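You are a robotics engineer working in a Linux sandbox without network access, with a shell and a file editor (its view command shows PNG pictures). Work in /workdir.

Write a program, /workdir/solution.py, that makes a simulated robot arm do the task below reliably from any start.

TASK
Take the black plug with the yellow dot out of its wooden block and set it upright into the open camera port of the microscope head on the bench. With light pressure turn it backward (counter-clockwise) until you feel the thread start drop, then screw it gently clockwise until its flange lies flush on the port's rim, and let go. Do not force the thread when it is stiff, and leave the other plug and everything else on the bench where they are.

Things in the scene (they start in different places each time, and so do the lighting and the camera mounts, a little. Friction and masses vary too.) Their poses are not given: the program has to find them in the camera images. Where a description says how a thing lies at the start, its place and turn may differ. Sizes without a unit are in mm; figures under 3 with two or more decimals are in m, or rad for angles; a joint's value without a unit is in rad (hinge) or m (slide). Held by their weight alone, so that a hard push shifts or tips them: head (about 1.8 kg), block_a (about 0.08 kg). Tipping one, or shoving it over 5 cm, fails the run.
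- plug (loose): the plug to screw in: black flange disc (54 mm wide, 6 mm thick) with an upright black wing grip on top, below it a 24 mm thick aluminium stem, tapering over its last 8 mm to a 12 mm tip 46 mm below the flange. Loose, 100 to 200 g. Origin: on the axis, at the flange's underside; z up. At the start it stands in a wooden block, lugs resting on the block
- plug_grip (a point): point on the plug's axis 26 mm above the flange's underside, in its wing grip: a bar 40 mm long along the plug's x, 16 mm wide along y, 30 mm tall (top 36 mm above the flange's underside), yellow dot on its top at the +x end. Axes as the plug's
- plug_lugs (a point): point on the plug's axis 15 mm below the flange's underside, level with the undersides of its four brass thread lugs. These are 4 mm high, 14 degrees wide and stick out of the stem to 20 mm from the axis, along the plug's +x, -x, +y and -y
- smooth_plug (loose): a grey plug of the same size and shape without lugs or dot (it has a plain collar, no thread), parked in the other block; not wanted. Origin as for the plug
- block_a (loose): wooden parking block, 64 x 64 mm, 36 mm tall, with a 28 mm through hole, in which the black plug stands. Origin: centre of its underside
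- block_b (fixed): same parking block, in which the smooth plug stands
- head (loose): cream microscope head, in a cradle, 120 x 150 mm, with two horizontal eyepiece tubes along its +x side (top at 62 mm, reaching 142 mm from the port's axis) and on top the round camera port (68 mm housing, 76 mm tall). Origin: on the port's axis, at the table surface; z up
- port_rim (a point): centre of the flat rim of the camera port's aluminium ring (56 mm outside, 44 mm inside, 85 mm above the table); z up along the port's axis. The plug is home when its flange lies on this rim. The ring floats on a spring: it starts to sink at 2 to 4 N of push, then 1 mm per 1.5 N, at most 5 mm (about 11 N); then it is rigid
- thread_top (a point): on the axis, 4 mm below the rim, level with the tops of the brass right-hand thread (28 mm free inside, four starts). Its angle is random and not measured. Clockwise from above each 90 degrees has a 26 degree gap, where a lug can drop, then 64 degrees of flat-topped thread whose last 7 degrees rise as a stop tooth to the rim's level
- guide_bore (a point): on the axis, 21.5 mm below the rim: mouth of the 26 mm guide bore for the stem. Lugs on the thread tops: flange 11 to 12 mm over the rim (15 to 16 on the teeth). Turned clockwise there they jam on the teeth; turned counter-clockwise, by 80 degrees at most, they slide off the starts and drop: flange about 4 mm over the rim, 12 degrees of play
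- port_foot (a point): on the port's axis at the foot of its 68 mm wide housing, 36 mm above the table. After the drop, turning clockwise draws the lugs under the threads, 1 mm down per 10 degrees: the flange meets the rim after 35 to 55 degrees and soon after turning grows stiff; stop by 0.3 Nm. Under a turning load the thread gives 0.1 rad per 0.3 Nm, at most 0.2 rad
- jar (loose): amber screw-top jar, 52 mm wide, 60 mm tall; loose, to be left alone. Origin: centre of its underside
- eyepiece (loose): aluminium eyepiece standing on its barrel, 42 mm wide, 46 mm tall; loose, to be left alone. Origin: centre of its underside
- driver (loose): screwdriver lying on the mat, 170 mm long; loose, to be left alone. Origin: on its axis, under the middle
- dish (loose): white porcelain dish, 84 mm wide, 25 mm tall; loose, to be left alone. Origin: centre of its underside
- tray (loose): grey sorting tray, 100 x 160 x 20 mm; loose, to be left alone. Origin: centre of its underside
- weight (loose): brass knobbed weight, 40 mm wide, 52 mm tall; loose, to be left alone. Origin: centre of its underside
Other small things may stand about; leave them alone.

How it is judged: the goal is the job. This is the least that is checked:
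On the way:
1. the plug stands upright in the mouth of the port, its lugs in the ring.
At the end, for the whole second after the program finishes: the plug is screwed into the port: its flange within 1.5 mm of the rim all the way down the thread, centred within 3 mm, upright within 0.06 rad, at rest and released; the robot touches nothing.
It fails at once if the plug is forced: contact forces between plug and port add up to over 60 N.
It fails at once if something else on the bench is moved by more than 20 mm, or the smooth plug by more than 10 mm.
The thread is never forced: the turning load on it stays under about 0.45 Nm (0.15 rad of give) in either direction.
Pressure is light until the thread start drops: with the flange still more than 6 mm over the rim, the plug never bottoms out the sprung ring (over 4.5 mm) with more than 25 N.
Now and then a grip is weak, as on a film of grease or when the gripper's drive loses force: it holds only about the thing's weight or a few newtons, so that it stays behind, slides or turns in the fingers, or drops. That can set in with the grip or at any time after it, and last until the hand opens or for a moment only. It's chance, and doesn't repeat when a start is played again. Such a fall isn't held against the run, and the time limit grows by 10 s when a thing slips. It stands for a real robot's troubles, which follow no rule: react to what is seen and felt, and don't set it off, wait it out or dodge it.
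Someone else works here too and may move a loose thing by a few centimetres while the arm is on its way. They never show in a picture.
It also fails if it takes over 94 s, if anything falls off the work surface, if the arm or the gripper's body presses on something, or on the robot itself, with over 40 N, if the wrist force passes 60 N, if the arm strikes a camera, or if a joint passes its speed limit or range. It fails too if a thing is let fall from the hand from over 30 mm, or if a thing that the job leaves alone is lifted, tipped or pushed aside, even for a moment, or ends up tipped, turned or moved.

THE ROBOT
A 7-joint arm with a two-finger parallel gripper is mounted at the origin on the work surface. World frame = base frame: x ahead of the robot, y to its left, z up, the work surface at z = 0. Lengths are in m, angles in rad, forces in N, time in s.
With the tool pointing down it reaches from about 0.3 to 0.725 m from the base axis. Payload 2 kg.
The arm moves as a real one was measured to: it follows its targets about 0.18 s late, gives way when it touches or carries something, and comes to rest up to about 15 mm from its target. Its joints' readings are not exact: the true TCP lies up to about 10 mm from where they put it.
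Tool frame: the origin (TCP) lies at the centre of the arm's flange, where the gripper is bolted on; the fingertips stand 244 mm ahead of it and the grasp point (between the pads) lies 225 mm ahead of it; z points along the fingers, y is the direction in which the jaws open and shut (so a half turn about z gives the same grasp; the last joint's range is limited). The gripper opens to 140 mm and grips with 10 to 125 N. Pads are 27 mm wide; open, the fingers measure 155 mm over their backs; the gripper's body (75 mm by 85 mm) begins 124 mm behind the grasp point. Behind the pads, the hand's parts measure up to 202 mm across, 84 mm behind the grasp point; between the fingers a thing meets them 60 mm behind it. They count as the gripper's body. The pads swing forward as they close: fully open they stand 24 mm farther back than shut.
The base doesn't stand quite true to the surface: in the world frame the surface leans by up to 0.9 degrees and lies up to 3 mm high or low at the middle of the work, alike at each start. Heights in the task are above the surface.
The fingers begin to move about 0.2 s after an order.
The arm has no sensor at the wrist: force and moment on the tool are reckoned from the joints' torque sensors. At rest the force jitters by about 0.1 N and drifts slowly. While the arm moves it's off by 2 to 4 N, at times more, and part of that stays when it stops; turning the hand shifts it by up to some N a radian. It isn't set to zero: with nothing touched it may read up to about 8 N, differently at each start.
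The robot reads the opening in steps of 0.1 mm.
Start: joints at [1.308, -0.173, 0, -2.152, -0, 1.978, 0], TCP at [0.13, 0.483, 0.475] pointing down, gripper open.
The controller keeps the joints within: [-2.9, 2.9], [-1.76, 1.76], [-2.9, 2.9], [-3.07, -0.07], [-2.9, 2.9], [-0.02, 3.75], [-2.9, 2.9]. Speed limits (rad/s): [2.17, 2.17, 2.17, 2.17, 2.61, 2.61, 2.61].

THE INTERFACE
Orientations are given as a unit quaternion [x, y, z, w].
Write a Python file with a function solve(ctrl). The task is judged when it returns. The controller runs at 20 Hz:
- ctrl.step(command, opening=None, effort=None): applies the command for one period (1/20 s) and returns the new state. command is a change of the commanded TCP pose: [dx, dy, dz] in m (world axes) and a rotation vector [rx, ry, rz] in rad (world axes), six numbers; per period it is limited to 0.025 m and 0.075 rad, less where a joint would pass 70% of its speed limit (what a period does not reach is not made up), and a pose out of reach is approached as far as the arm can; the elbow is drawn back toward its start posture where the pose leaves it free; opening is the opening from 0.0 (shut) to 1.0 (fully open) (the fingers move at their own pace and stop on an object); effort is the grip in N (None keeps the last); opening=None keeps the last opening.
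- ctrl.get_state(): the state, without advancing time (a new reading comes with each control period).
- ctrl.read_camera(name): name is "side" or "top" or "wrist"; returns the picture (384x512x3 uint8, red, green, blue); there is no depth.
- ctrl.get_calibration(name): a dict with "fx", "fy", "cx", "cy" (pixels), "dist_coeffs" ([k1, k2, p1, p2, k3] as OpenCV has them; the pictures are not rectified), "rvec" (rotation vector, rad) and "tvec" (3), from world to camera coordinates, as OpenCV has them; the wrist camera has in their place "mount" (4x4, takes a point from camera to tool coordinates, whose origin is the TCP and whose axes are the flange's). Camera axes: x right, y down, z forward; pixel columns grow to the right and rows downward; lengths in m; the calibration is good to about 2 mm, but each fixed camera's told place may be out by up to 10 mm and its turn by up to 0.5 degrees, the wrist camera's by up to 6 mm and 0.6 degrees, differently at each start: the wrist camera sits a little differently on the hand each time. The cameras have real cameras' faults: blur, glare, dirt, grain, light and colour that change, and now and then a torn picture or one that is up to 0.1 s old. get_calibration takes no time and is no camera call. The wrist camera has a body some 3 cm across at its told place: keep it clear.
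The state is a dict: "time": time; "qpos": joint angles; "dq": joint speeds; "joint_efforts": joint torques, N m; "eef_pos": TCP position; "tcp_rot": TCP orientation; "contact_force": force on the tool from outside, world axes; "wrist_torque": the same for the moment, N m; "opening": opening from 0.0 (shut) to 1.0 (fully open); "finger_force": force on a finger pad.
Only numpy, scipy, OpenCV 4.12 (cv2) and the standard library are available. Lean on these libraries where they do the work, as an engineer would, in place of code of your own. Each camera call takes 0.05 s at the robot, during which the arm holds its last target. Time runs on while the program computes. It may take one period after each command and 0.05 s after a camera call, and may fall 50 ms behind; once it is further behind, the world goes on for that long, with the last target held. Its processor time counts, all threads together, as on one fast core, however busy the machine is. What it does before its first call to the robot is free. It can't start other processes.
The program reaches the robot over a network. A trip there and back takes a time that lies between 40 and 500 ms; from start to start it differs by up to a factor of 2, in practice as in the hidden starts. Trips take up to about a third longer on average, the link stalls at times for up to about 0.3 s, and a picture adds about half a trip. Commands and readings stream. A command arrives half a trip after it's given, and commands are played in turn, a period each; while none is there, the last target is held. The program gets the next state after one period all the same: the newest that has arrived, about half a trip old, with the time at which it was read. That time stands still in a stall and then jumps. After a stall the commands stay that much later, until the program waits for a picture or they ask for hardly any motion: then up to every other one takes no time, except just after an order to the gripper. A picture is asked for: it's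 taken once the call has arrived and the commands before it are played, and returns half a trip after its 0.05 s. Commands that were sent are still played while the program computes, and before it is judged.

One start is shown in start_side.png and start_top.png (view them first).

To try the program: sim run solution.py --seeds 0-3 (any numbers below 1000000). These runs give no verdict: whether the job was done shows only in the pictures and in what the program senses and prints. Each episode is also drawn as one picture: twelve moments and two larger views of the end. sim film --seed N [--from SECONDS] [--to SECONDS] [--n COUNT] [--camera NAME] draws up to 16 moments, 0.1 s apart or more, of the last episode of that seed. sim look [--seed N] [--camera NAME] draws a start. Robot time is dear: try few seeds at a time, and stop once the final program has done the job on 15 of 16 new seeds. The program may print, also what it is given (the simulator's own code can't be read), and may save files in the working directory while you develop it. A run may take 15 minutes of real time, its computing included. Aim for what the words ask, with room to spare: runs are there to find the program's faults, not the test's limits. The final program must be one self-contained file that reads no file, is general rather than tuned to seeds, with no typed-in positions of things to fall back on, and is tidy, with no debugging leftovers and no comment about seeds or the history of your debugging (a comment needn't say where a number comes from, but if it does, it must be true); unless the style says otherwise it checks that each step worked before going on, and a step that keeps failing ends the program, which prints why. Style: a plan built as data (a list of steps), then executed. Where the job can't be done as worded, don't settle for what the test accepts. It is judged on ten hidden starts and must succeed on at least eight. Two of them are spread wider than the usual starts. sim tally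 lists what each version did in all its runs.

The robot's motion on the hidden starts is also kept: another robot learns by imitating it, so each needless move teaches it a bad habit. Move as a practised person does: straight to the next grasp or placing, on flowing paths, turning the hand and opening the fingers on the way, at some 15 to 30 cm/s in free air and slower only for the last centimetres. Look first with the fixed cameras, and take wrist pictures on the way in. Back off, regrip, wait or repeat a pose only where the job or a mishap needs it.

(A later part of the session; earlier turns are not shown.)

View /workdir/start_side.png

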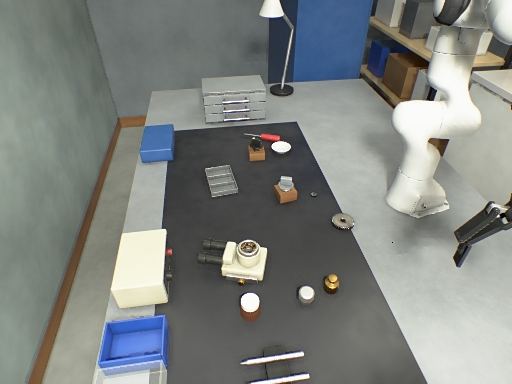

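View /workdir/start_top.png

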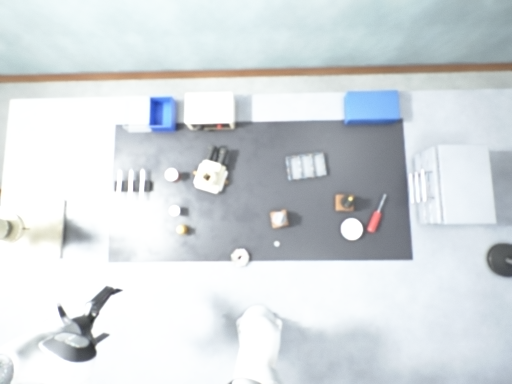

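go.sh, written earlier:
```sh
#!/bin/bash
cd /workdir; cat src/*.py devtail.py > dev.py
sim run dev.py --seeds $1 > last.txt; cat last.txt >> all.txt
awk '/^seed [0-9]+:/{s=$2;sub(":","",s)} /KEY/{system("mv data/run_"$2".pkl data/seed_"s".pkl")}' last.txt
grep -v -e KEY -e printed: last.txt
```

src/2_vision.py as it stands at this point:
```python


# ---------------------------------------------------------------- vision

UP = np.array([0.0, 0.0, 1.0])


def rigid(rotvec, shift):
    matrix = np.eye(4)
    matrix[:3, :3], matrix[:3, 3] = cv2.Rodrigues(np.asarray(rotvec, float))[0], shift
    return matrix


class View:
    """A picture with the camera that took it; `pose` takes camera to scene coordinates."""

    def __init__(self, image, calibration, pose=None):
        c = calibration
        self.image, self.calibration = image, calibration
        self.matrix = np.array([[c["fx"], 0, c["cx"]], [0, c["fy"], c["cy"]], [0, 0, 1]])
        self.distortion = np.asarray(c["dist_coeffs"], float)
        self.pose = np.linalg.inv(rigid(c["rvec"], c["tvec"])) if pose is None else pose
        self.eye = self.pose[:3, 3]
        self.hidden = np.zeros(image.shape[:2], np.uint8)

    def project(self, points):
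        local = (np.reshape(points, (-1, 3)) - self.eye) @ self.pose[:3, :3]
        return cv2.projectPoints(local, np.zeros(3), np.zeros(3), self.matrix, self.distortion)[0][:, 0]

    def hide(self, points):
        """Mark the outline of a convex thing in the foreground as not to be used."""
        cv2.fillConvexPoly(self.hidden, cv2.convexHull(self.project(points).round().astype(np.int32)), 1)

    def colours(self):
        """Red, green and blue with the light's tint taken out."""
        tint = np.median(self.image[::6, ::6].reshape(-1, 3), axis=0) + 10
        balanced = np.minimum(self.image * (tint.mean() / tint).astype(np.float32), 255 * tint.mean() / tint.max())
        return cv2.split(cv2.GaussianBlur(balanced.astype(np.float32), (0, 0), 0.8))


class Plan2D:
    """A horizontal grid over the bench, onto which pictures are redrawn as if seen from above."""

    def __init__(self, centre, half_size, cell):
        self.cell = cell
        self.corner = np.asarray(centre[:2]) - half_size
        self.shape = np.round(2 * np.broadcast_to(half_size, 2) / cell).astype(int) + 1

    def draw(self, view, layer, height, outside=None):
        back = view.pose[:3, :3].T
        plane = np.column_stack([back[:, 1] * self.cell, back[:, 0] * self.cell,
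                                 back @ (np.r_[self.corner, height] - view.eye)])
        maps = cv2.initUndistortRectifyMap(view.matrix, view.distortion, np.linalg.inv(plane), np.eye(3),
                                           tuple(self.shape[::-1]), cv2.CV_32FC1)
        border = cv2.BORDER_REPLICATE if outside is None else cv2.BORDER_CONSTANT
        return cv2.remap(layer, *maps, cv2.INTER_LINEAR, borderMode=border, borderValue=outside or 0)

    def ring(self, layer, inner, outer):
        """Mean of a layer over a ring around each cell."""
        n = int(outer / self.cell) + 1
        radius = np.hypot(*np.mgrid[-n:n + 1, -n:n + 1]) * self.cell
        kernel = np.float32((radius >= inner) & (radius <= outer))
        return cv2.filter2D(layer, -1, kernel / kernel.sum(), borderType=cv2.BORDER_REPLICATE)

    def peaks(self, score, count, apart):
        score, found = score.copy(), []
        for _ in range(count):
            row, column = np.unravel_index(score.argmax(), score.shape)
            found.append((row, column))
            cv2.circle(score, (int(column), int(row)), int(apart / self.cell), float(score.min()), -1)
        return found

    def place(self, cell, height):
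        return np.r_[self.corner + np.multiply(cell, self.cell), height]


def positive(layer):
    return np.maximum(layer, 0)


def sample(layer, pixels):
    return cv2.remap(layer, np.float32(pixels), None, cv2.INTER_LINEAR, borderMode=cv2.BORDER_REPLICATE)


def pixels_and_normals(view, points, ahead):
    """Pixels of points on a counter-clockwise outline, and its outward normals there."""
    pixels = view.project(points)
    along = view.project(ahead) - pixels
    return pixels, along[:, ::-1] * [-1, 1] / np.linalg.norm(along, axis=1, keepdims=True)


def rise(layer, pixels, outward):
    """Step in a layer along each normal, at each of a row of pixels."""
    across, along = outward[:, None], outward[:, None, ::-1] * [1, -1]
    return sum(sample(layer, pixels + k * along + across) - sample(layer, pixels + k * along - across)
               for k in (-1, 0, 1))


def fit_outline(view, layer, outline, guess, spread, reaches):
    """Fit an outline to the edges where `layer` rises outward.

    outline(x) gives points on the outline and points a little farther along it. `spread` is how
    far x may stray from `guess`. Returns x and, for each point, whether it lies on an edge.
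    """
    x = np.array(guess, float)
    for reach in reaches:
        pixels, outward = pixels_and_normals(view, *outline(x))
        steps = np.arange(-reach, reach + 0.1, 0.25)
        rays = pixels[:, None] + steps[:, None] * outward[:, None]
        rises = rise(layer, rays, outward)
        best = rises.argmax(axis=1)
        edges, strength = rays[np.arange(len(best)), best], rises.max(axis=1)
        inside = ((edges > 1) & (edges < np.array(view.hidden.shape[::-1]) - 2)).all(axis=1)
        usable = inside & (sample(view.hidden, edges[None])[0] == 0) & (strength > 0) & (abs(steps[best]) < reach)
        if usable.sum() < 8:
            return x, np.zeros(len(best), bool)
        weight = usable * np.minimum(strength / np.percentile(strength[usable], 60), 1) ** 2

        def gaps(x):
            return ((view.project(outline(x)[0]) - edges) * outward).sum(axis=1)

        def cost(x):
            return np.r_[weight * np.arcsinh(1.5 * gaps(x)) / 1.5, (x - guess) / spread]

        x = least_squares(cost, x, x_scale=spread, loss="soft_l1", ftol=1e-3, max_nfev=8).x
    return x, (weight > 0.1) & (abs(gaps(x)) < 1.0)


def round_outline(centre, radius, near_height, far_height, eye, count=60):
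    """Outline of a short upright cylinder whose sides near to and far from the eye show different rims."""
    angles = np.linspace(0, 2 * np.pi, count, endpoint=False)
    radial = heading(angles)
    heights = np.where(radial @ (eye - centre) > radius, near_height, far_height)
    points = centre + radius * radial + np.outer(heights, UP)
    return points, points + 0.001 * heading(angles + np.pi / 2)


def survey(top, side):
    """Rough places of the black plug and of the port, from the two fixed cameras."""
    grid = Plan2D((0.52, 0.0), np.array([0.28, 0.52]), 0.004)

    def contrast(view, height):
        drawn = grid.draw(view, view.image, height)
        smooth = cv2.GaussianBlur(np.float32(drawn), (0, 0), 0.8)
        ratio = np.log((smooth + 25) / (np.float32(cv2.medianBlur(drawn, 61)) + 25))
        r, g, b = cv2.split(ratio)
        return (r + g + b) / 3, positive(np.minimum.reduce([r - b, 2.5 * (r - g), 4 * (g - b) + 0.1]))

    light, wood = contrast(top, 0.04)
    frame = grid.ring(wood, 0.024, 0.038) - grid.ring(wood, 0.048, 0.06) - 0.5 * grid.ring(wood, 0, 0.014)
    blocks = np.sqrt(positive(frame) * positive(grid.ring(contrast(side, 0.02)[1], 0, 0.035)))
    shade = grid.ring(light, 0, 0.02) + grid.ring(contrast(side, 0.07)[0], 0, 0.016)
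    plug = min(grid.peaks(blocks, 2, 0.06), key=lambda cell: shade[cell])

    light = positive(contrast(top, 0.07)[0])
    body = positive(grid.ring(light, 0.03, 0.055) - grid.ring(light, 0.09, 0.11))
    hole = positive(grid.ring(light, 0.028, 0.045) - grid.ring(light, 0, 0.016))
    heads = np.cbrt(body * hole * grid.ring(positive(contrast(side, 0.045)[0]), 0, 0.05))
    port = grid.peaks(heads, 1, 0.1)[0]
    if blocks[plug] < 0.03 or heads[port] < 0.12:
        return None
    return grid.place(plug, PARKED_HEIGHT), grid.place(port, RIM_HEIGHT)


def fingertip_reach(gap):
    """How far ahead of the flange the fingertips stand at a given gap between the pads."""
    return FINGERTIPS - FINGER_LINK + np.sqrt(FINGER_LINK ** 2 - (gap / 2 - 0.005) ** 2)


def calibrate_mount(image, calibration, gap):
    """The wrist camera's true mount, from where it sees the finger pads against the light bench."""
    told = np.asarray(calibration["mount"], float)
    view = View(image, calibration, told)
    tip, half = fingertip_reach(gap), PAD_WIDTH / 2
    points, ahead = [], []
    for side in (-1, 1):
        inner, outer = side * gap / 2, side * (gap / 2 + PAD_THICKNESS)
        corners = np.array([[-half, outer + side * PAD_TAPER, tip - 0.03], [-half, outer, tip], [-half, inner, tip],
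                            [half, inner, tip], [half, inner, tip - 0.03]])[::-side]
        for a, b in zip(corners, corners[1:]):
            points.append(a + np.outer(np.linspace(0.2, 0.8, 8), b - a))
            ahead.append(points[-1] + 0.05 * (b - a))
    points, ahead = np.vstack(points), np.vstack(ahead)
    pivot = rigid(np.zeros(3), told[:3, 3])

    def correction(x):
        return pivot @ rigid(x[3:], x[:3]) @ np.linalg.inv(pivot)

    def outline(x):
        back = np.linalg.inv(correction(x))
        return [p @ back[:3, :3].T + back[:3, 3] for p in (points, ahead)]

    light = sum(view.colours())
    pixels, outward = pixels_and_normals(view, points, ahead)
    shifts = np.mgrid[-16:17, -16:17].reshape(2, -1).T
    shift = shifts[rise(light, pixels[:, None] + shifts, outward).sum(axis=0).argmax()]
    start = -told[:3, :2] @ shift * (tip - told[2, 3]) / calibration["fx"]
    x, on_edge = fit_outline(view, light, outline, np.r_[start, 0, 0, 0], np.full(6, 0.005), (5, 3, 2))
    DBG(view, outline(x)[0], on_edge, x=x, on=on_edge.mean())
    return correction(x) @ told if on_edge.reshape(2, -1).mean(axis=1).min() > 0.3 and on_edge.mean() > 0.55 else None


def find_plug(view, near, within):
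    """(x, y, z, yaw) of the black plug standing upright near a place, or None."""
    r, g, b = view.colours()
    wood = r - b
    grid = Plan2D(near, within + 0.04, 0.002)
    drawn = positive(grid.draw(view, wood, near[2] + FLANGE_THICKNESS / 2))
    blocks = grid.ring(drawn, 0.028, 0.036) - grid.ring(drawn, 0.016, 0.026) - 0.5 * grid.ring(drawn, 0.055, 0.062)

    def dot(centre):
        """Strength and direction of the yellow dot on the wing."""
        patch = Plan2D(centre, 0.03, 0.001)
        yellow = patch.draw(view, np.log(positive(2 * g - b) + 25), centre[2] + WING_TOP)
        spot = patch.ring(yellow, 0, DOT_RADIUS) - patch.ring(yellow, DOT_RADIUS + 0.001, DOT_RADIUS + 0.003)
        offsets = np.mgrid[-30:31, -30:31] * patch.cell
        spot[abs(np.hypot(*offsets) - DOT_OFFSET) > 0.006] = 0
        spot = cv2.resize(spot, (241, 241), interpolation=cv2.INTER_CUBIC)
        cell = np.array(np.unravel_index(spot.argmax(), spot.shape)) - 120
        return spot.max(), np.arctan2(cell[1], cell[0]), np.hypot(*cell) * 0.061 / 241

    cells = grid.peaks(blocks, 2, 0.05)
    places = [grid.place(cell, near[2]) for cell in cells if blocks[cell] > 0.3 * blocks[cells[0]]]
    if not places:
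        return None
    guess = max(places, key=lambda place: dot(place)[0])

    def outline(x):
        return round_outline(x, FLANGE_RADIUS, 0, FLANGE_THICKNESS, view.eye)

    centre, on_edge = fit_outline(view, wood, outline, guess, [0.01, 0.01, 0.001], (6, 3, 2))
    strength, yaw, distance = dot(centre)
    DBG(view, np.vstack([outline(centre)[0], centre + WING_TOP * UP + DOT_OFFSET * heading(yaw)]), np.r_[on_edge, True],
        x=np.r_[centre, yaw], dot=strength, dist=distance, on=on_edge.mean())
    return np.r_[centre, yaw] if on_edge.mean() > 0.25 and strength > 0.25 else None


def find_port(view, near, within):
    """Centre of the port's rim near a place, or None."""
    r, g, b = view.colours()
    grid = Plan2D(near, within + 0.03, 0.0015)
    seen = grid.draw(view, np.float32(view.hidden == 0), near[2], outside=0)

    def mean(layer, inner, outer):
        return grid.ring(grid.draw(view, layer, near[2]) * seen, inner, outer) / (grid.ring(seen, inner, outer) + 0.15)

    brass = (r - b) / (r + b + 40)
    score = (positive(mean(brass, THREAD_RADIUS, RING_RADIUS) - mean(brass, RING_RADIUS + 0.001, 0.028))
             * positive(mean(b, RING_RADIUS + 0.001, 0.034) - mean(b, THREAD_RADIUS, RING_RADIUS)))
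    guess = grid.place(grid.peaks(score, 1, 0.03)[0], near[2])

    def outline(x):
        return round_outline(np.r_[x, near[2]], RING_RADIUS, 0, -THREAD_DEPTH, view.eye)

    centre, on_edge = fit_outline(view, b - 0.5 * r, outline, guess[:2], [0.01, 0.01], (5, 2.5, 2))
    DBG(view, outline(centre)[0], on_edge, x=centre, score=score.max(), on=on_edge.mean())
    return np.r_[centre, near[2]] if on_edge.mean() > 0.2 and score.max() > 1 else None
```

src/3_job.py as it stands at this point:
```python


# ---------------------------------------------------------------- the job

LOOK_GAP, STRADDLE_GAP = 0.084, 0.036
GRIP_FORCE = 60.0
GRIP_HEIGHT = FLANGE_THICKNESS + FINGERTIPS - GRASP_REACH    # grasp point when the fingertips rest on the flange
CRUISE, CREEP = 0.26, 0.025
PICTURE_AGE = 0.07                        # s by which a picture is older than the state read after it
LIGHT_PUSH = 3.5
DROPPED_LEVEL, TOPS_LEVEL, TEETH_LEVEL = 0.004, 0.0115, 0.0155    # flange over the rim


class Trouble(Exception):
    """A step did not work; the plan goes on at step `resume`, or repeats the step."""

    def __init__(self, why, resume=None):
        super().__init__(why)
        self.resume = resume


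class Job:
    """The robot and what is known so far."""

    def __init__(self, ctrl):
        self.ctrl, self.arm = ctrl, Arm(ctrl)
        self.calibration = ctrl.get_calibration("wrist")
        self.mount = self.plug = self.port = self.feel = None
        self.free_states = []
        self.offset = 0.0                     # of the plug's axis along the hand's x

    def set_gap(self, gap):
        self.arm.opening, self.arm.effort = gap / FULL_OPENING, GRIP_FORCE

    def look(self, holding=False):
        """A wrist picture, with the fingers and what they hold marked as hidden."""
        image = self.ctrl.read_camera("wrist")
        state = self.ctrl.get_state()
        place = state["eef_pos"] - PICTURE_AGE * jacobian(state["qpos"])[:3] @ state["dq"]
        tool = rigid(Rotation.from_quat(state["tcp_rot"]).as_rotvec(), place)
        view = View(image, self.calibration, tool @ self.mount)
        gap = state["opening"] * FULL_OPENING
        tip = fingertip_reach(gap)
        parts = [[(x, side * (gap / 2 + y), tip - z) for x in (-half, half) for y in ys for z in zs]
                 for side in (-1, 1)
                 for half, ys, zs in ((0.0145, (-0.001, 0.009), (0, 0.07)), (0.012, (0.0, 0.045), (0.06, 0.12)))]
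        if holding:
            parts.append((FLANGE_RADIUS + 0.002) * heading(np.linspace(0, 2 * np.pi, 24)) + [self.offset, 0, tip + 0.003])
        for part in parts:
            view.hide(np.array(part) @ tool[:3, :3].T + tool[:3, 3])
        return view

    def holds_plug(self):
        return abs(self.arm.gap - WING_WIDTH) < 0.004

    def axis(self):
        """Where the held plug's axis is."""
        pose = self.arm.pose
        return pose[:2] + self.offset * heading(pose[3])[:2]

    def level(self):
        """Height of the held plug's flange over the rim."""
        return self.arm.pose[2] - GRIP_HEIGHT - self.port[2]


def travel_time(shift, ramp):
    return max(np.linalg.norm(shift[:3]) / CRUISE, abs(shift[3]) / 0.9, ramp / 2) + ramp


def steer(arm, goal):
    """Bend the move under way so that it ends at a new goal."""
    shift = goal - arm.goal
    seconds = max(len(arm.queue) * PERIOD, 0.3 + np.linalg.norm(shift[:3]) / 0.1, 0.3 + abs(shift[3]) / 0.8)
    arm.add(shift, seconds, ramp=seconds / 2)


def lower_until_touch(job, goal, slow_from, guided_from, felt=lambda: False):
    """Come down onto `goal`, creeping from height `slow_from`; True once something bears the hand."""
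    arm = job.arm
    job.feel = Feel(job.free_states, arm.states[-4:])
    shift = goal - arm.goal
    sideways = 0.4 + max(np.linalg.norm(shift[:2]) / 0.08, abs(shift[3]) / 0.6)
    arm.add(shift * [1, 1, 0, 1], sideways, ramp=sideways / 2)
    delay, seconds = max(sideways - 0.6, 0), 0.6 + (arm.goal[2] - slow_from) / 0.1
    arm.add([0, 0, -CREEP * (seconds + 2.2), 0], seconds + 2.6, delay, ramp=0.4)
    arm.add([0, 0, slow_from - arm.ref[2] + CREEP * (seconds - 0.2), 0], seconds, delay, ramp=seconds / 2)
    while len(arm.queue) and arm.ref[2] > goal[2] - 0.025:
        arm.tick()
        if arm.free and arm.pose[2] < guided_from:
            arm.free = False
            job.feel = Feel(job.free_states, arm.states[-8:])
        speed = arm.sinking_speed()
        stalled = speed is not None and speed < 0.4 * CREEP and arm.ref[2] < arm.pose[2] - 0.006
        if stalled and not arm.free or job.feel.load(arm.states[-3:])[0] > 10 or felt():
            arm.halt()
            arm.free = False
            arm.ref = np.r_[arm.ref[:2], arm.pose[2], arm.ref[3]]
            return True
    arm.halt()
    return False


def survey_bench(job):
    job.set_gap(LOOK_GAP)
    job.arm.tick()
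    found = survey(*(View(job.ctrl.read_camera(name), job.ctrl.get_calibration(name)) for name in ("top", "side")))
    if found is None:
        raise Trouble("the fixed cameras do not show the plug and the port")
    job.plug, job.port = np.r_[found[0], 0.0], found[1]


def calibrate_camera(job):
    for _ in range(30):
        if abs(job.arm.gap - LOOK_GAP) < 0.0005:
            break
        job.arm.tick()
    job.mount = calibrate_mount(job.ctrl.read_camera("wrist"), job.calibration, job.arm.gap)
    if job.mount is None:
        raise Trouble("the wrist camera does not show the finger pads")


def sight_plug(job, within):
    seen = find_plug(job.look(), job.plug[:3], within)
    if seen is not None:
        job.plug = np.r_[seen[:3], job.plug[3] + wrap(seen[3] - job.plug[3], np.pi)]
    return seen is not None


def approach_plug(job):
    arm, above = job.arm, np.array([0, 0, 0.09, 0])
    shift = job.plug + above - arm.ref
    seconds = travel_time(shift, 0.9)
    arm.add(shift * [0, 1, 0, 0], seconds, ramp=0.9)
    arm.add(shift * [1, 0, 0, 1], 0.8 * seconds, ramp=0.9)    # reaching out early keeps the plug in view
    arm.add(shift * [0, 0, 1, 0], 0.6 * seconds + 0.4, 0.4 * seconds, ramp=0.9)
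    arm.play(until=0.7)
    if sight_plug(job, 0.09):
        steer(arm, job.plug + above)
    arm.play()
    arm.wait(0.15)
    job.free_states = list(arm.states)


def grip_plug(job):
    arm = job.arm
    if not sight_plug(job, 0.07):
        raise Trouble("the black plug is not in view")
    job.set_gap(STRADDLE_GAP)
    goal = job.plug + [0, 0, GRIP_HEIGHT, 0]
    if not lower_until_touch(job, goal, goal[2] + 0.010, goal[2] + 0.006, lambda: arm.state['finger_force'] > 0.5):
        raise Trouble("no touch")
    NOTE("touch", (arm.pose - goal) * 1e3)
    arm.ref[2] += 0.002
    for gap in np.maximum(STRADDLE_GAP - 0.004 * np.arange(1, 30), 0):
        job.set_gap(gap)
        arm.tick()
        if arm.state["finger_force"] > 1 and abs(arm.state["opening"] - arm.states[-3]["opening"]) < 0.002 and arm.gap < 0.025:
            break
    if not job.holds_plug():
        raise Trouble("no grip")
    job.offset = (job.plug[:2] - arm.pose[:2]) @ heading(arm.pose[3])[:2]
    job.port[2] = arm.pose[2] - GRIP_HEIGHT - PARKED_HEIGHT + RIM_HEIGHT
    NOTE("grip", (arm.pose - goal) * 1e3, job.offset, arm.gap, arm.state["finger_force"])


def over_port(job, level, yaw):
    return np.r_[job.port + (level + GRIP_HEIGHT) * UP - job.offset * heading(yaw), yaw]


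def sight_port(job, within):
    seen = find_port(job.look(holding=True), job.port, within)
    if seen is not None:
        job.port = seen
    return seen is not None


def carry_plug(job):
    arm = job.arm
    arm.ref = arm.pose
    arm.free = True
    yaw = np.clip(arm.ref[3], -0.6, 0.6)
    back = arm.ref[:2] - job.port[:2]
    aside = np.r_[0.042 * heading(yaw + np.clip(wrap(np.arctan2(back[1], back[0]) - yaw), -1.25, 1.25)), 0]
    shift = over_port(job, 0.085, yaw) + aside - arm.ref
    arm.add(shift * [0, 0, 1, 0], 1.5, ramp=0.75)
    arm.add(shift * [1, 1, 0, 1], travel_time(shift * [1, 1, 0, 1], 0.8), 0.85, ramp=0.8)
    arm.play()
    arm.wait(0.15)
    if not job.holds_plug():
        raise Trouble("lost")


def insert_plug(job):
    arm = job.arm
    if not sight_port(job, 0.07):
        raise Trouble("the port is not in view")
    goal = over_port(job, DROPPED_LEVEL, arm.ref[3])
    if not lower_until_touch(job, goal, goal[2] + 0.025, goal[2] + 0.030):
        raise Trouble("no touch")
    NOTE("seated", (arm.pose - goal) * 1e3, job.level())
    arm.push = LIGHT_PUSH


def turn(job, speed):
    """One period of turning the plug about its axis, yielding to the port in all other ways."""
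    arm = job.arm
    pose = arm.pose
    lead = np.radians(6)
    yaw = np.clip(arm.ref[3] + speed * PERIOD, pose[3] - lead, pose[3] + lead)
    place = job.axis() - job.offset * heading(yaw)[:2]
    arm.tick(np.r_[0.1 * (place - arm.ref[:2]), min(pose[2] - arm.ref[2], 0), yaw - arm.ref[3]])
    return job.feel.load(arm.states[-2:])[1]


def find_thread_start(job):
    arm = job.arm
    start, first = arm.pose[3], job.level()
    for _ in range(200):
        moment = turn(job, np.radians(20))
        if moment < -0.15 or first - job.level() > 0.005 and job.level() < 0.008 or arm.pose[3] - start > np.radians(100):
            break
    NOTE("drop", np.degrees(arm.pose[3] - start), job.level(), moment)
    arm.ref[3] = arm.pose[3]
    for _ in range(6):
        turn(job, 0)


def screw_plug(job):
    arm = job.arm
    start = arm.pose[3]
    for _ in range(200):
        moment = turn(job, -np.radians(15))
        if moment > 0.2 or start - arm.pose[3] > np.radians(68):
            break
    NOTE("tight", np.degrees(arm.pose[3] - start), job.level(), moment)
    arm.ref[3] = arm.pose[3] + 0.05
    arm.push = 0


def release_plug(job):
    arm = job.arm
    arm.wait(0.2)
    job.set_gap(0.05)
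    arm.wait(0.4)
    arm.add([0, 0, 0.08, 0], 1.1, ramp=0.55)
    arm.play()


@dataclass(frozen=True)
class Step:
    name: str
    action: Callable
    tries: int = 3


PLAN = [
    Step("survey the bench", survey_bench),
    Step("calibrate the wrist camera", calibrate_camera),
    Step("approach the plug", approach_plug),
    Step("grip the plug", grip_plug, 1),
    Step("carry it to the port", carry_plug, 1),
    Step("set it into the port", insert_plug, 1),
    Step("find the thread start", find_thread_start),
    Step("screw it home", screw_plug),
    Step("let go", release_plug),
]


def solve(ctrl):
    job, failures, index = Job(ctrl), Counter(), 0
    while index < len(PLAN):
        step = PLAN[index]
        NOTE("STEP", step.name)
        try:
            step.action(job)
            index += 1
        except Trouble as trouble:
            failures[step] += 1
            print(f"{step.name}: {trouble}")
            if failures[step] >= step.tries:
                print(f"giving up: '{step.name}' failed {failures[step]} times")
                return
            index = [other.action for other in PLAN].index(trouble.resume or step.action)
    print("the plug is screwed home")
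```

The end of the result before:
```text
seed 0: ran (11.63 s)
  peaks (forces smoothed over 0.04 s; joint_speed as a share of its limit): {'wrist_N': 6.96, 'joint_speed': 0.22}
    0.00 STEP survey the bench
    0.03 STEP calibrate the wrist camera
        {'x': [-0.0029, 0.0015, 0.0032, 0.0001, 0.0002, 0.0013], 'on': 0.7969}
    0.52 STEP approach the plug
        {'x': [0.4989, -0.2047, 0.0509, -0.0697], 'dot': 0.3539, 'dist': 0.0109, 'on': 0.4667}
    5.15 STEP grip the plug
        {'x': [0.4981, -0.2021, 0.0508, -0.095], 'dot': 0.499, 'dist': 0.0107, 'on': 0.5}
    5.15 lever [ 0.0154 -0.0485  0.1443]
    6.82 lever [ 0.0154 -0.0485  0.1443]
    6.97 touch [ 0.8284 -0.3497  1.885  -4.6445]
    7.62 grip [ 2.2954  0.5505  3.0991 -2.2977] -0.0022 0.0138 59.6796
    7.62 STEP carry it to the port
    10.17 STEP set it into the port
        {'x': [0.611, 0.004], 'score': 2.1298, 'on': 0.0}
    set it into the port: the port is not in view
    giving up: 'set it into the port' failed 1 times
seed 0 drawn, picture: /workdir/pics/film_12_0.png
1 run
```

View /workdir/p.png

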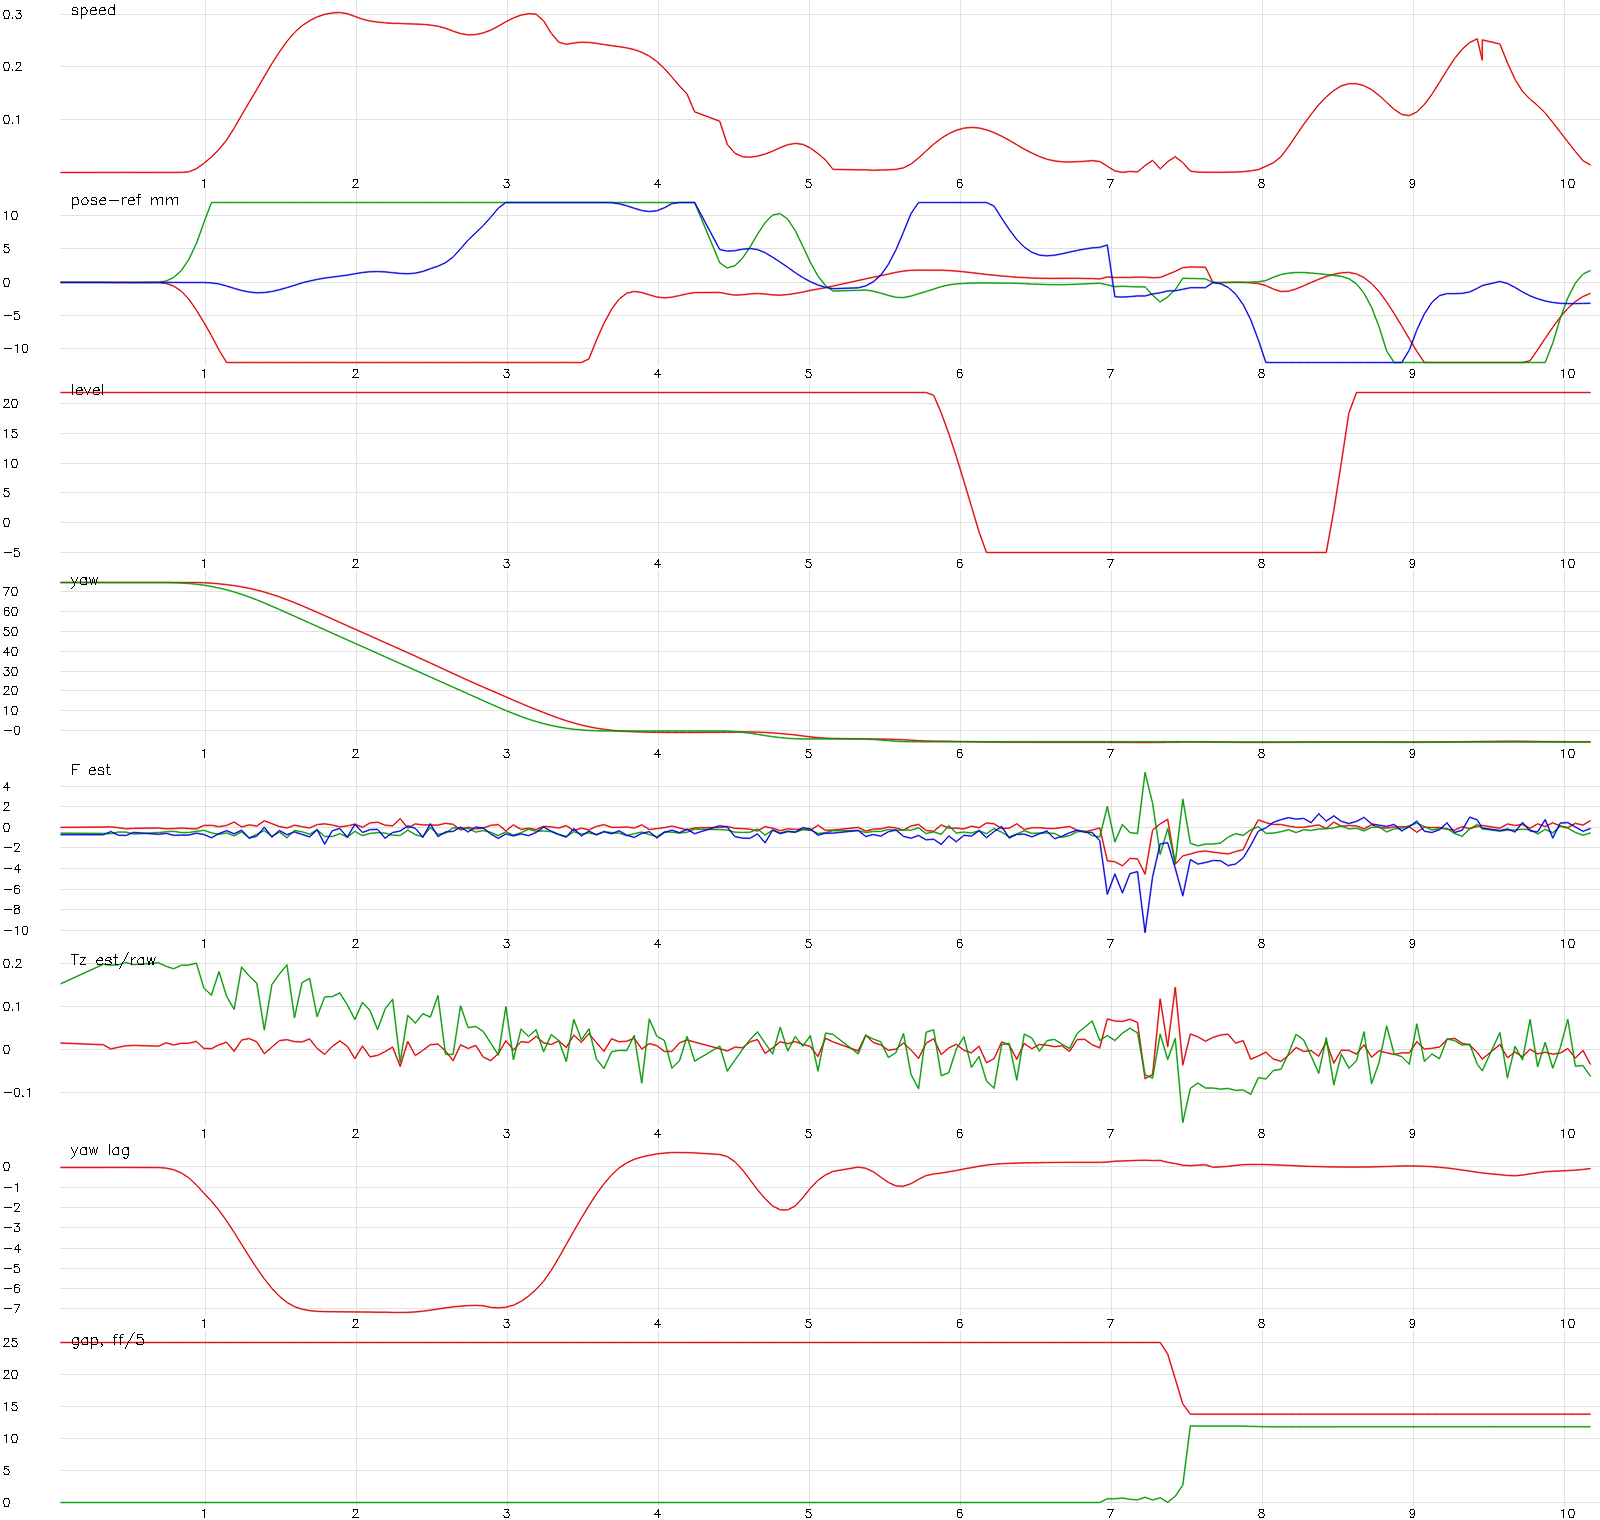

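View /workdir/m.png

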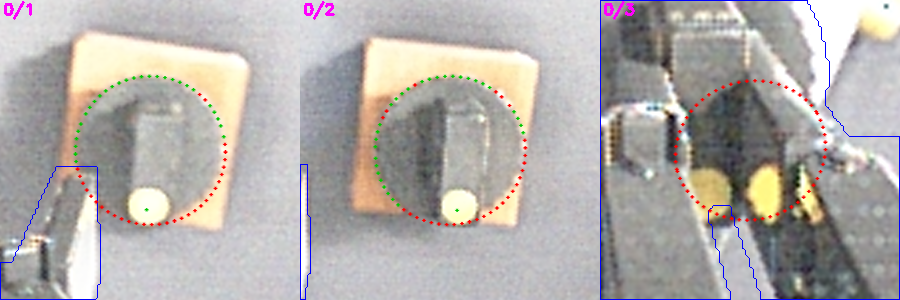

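```bash
cd /workdir; cat > ed.py <<'E'
class Ed:
    def __init__(s,f): s.f=f; s.s=open(f).read()
    def __enter__(s): return s
    def __call__(s,a,b):
        assert a in s.s,a
        s.s=s.s.replace(a,b)
    def between(s,a,b,new):
        i=s.s.index(a); j=s.s.index(b,i) if b else len(s.s); s.s=s.s[:i]+new+s.s[j:]
    def __exit__(s,t,*a):
        if t is None: open(s.f,'w').write(s.s)
E
python3 - <<'E'
from ed import Ed
with Ed('src/2_vision.py') as r:
    r('''        return round_outline(x, FLANGE_RADIUS, 0, FLANGE_THICKNESS, view.eye)

    centre, on_edge = fit_outline(view, wood, outline, guess, [0.01, 0.01, 0.001], (6, 3, 2))
''','''        return round_outline(np.r_[x[:2], near[2]], x[2], 0, FLANGE_THICKNESS, view.eye)

    x, on_edge = fit_outline(view, wood, outline, np.r_[guess[:2], FLANGE_RADIUS], [0.01, 0.01, 0.0007], (6, 3, 2))
    centre = np.r_[x[:2], near[2]]
''')
    r("outline(centre)[0], centre + WING","outline(x)[0], centre + WING");r("x=np.r_[centre, yaw], dot","x=np.r_[x, yaw], dot")
    r.between("    def mean(layer, inner, outer):",None,'''    def mean(layer, inner, outer):
        return grid.ring(layer * seen, inner, outer) / (grid.ring(seen, inner, outer) + 0.02)

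    brass, blue = (grid.draw(view, layer, near[2]) for layer in ((r - b) / (r + b + 40), np.log(b + 20)))
    thread, rim = (THREAD_RADIUS, RING_RADIUS), (RING_RADIUS + 0.001, RING_RADIUS + 0.007)
    in_sight = np.minimum(grid.ring(seen, *thread), grid.ring(seen, *rim))
    score = (positive(mean(brass, *thread) - mean(brass, *rim)) * positive(mean(blue, *rim) - mean(blue, *thread))
             * np.clip(4 * (in_sight - 0.25), 0, 1))
    cells = grid.peaks(score, 2, 0.02)
    guess = grid.place(cells[0], near[2])

    def outline(x):
        return round_outline(np.r_[x[:2], near[2]], x[2], 0, -THREAD_DEPTH, view.eye)

    x, on_edge = fit_outline(view, b - 0.5 * r, outline, np.r_[guess[:2], RING_RADIUS], [0.01, 0.01, 0.0005], (5, 2.5, 2))
    DBG(view, outline(x)[0], on_edge, x=x, score=[score[c] for c in cells], on=on_edge.mean())
    return np.r_[x[:2], near[2]] if on_edge.mean() > 0.3 and score.max() > 0.002 else None
''')
with Ed('src/3_job.py') as r:
    r("    arm.ref[2] += 0.002\n","    arm.add([0, 0, 0.002, 0], 0.15)\n")
    r("STRADDLE_GAP - 0.004 * np.arange(1, 30)","STRADDLE_GAP - 0.004 * np.arange(0, 30)")
E
./go.sh 0; python3 show.py p 0;python3 show.py v 0
```

View /workdir/p.png

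View /workdir/m.png

```text
seed 0: ran (22.21 s)
  peaks (forces smoothed over 0.04 s; joint_speed as a share of its limit): {'wrist_N': 6.87, 'joint_speed': 0.22}
    0.00 STEP survey the bench
    0.03 STEP calibrate the wrist camera
        {'x': [-0.0029, 0.0015, 0.0032, 0.0001, 0.0002, 0.0013], 'on': 0.7969}
    0.52 STEP approach the plug
        {'x': [0.4976, -0.2053, 0.0261, -0.0204], 'dot': 0.3526, 'dist': 0.0124, 'on': 0.6333}
    5.15 STEP grip the plug
        {'x': [0.4979, -0.2023, 0.0267, -0.0465], 'dot': 0.5706, 'dist': 0.0109, 'on': 0.6}
    5.15 lever [ 0.0154 -0.0484  0.1443]
    6.82 lever [ 0.0154 -0.0484  0.1443]
    6.97 touch [ 0.7425 -0.2433  1.7386 -4.3086]
    7.67 grip [ 1.6826  0.8797  3.078  -1.9746] -0.0016 0.0137 60.0609
    7.67 STEP carry it to the port
    10.22 STEP set it into the port
        {'x': [0.551, 0.0069, 0.0215], 'score': [0.011, 0.0014], 'on': 0.5}
    10.22 lever [ 0.0154 -0.0484  0.1443]
    11.72 lever [ 0.0154 -0.0484  0.1443]
    12.88 seated [-0.0269  3.4305  4.937   1.324 ] 0.0089
    12.88 STEP find the thread start
    15.12 drop 37.4309 0.0035 -0.0294
    15.43 STEP screw it home
    19.12 tight -53.0343 -0.0005 0.2323
    19.12 STEP let go
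    the plug is screwed home
seed 0 drawn, picture: /workdir/pics/film_13_0.png
1 run
```

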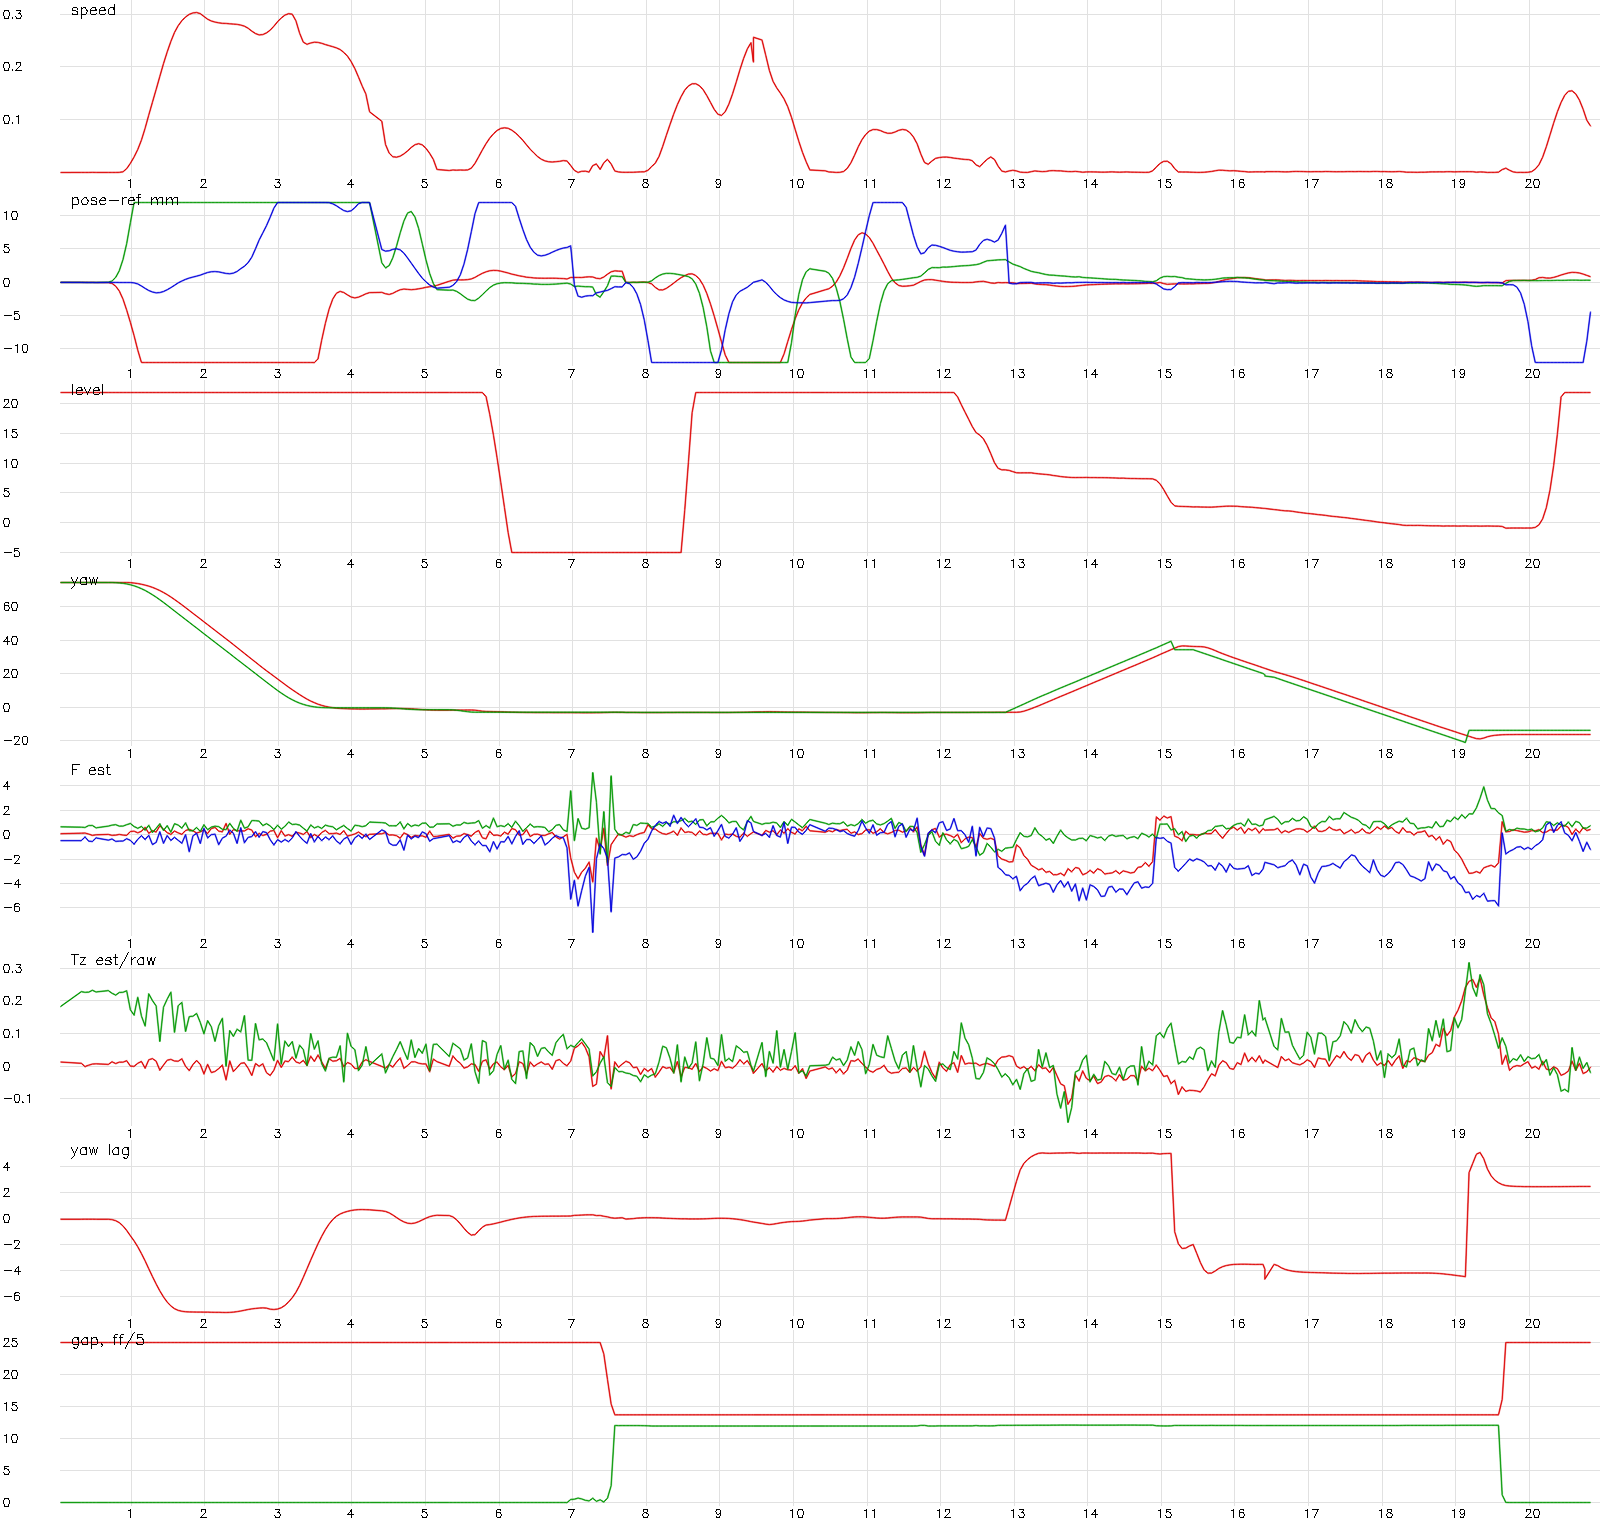

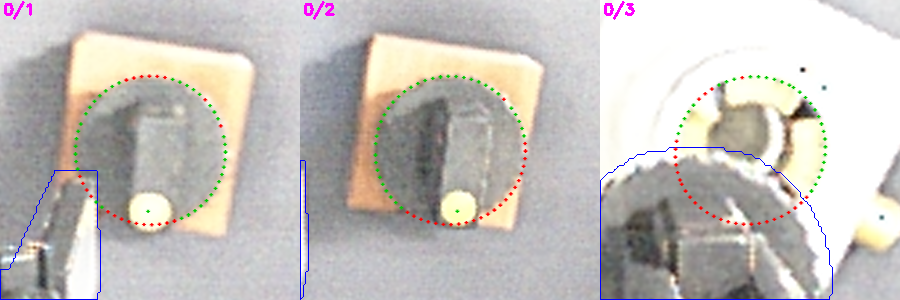

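View /workdir/pics/film_13_0.png

```bash
cd /workdir; sed -i 's/^LIGHT_PUSH = 3.5/LIGHT_PUSH = 2.5/' src/3_job.py; ./go.sh 4-7 | grep -v STEP; python3 show.py v 4 5 6 7; python3 show.py p 5 10 24
```

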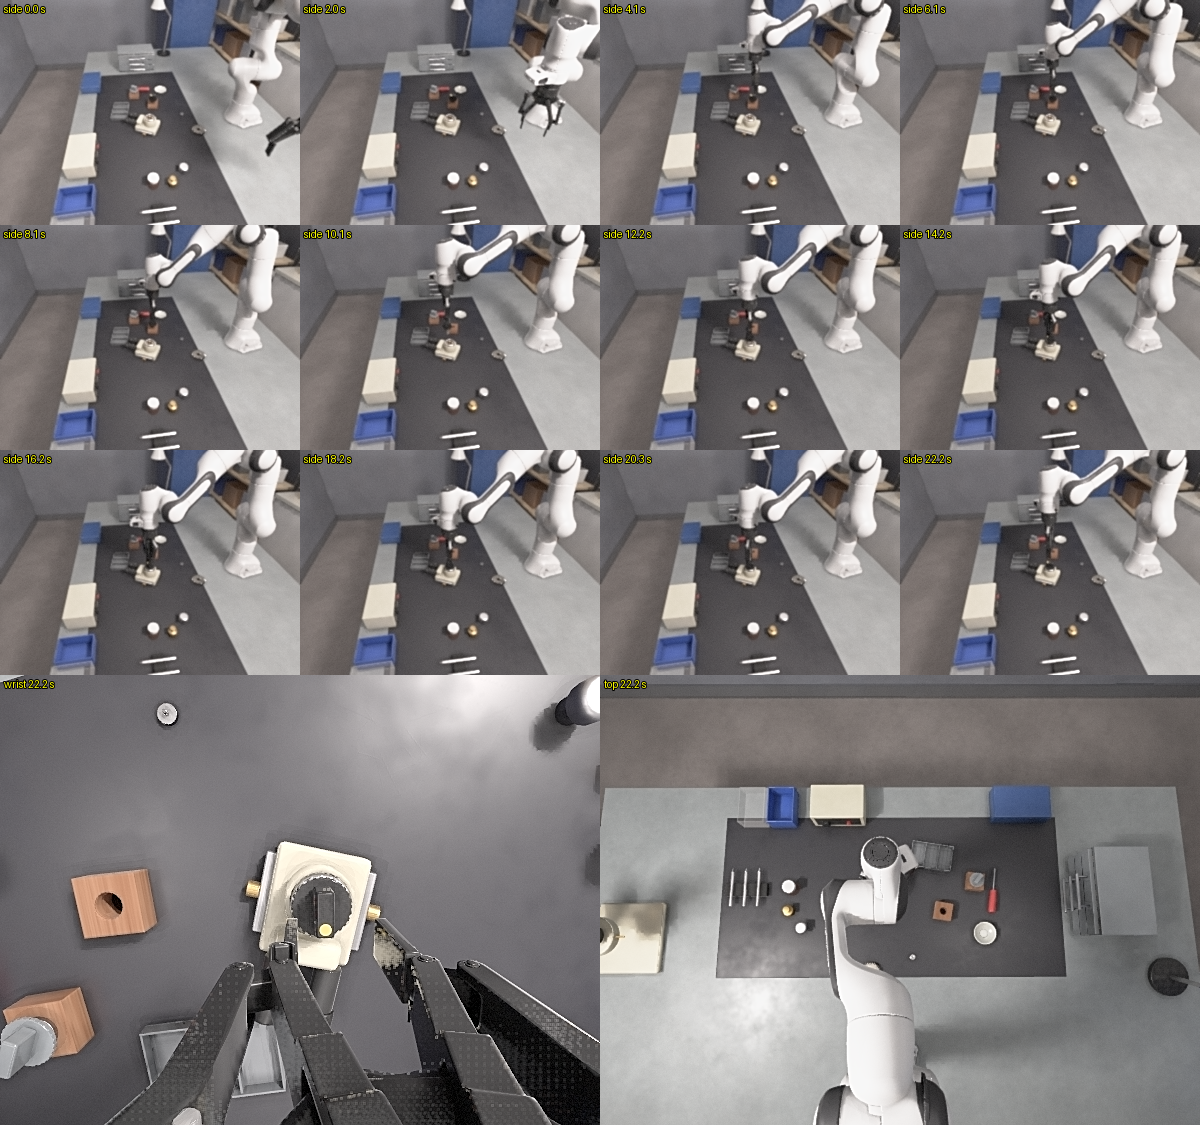

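```text
seed 4: ran (19.99 s)
  peaks (forces smoothed over 0.04 s; joint_speed as a share of its limit): {'wrist_N': 6.62, 'joint_speed': 0.47}
        {'x': [0.0019, 0.0001, -0.0027, -0.0003, 0.0003, -0.0008], 'on': 0.9844}
        {'x': [0.5057, -0.0314, 0.0261, 0.9189], 'dot': 0.6903, 'dist': 0.0121, 'on': 0.8333}
        {'x': [0.5055, -0.0284, 0.0266, 0.8997], 'dot': 0.6804, 'dist': 0.011, 'on': 0.65}
    5.56 lever [-0.045   0.0326  0.1594]
    7.46 lever [-0.045   0.0326  0.1594]
    7.71 touch [ 0.8802 -0.2944  0.4159 -5.254 ]
    8.46 grip [ 0.3945  0.3889  1.6618 -5.2355] -0.0006 0.0138 59.8799
        {'x': [0.5866, 0.1085, 0.0221], 'score': [0.1473, 0.0044], 'on': 0.5333}
    10.86 lever [-0.045   0.0326  0.1594]
    12.42 lever [-0.045   0.0326  0.1594]
    13.22 seated [-0.6259  1.2098 10.6174 -3.6864] 0.0146
    13.92 drop 7.8531 0.0132 -0.1565
    16.92 tight -38.3103 0.0078 0.2155
    the plug is screwed home
seed 5: ran (20.61 s)
  peaks (forces smoothed over 0.04 s; joint_speed as a share of its limit): {'wrist_N': 6.3, 'joint_speed': 0.36}
        {'x': [0.0045, 0.0015, -0.0015, -0.0015, 0.0007, -0.0029], 'on': 1.0}
        {'x': [0.4724, -0.0257, 0.0266, -0.0222], 'dot': 0.9259, 'dist': 0.0114, 'on': 0.8167}
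        {'x': [0.4726, -0.0216, 0.0266, -0.0666], 'dot': 0.8874, 'dist': 0.0114, 'on': 0.75}
    4.61 lever [-0.0962 -0.1686  0.279 ]
    6.32 lever [-0.0962 -0.1686  0.279 ]
    6.57 touch [ 0.9757 -0.3945  0.1591 -4.8051]
    7.32 grip [ 1.734  -0.572   1.4209 -6.4797] -0.0018 0.0138 59.8086
        {'x': [0.6345, 0.1319, 0.0224], 'score': [0.1264, 0.0071], 'on': 0.5167}
    9.92 lever [-0.0962 -0.1686  0.279 ]
    11.48 lever [-0.0962 -0.1686  0.279 ]
    12.33 seated [-0.419   2.2762 10.6081 -0.8475] 0.0146
    12.38 drop 0.0011 0.0146 -0.1837
    17.53 tight -68.7421 0.0098 -0.4637
    the plug is screwed home
seed 6: ran (22.22 s)
  peaks (forces smoothed over 0.04 s; joint_speed as a share of its limit): {'wrist_N': 8.29, 'joint_speed': 0.32}
        {'x': [-0.0003, 0.0017, 0.0053, -0.0002, 0.0002, -0.0005], 'on': 0.7656}
        {'x': [0.5842, -0.3792, 0.0266, -0.3964], 'dot': 0.7526, 'dist': 0.0118, 'on': 0.8167}
        {'x': [0.5845, -0.3763, 0.0269, -0.3964], 'dot': 0.805, 'dist': 0.0118, 'on': 0.7833}
    6.18 lever [-0.1058  0.1421  0.1703]
    7.95 lever [-0.1058  0.1421  0.1703]
    8.00 touch [ 0.5677 -0.3014  4.0425 -2.8802]
    8.75 grip [ 1.6184  0.1779  5.339  -2.4912] -0.0014 0.0137 60.1071
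        {'x': [0.6454, -0.0109, 0.0218], 'score': [0.0206, 0.0016], 'on': 0.55}
    11.84 lever [-0.1058  0.1421  0.1703]
    13.42 lever [-0.1058  0.1421  0.1703]
    14.57 seated [ 2.1384  1.3485  4.9367 -2.5264] 0.0089
    14.92 drop 2.055 0.0035 -0.0985
    19.02 tight -51.5899 -0.0027 0.2246
    the plug is screwed home
seed 7: ran (28.22 s)
  peaks (forces smoothed over 0.04 s; joint_speed as a share of its limit): {'wrist_N': 6.83, 'joint_speed': 0.44}
        {'x': [-0.0001, -0.0012, 0.0025, -0.0, 0.0003, 0.0013], 'on': 1.0}
        {'x': [0.4555, -0.3724, 0.0267, 0.7991], 'dot': 0.6151, 'dist': 0.0131, 'on': 0.65}
        {'x': [0.455, -0.3639, 0.0269, 0.7576], 'dot': 0.6715, 'dist': 0.0129, 'on': 0.5833}
    6.41 lever [ 0.0472 -0.0453  0.1058]
    8.10 lever [ 0.0472 -0.0453  0.1058]
    8.26 touch [ 0.7926 -0.3939  2.9685 -3.4305]
    9.01 grip [ 1.6294 -0.9629  4.2388 -3.0955] -0.0005 0.0137 60.185
        {'x': [0.549, 0.2667, 0.0219], 'score': [0.0624, 0.0054], 'on': 0.5333}
    13.20 lever [ 0.0472 -0.0453  0.1058]
    14.99 lever [ 0.0472 -0.0453  0.1058]
    16.19 seated [-2.3027  2.5772  3.0214 -5.0421] 0.007
    20.64 drop 61.6776 0.0025 -0.1792
    25.09 tight -59.5728 -0.0029 0.2019
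    the plug is screwed home
seed 4 drawn, picture: /workdir/pics/film_17_4.png
seed 5 drawn, picture: /workdir/pics/film_17_5.png
seed 6 drawn, picture: /workdir/pics/film_17_6.png
seed 7 drawn, picture: /workdir/pics/film_17_7.png
4 run
```

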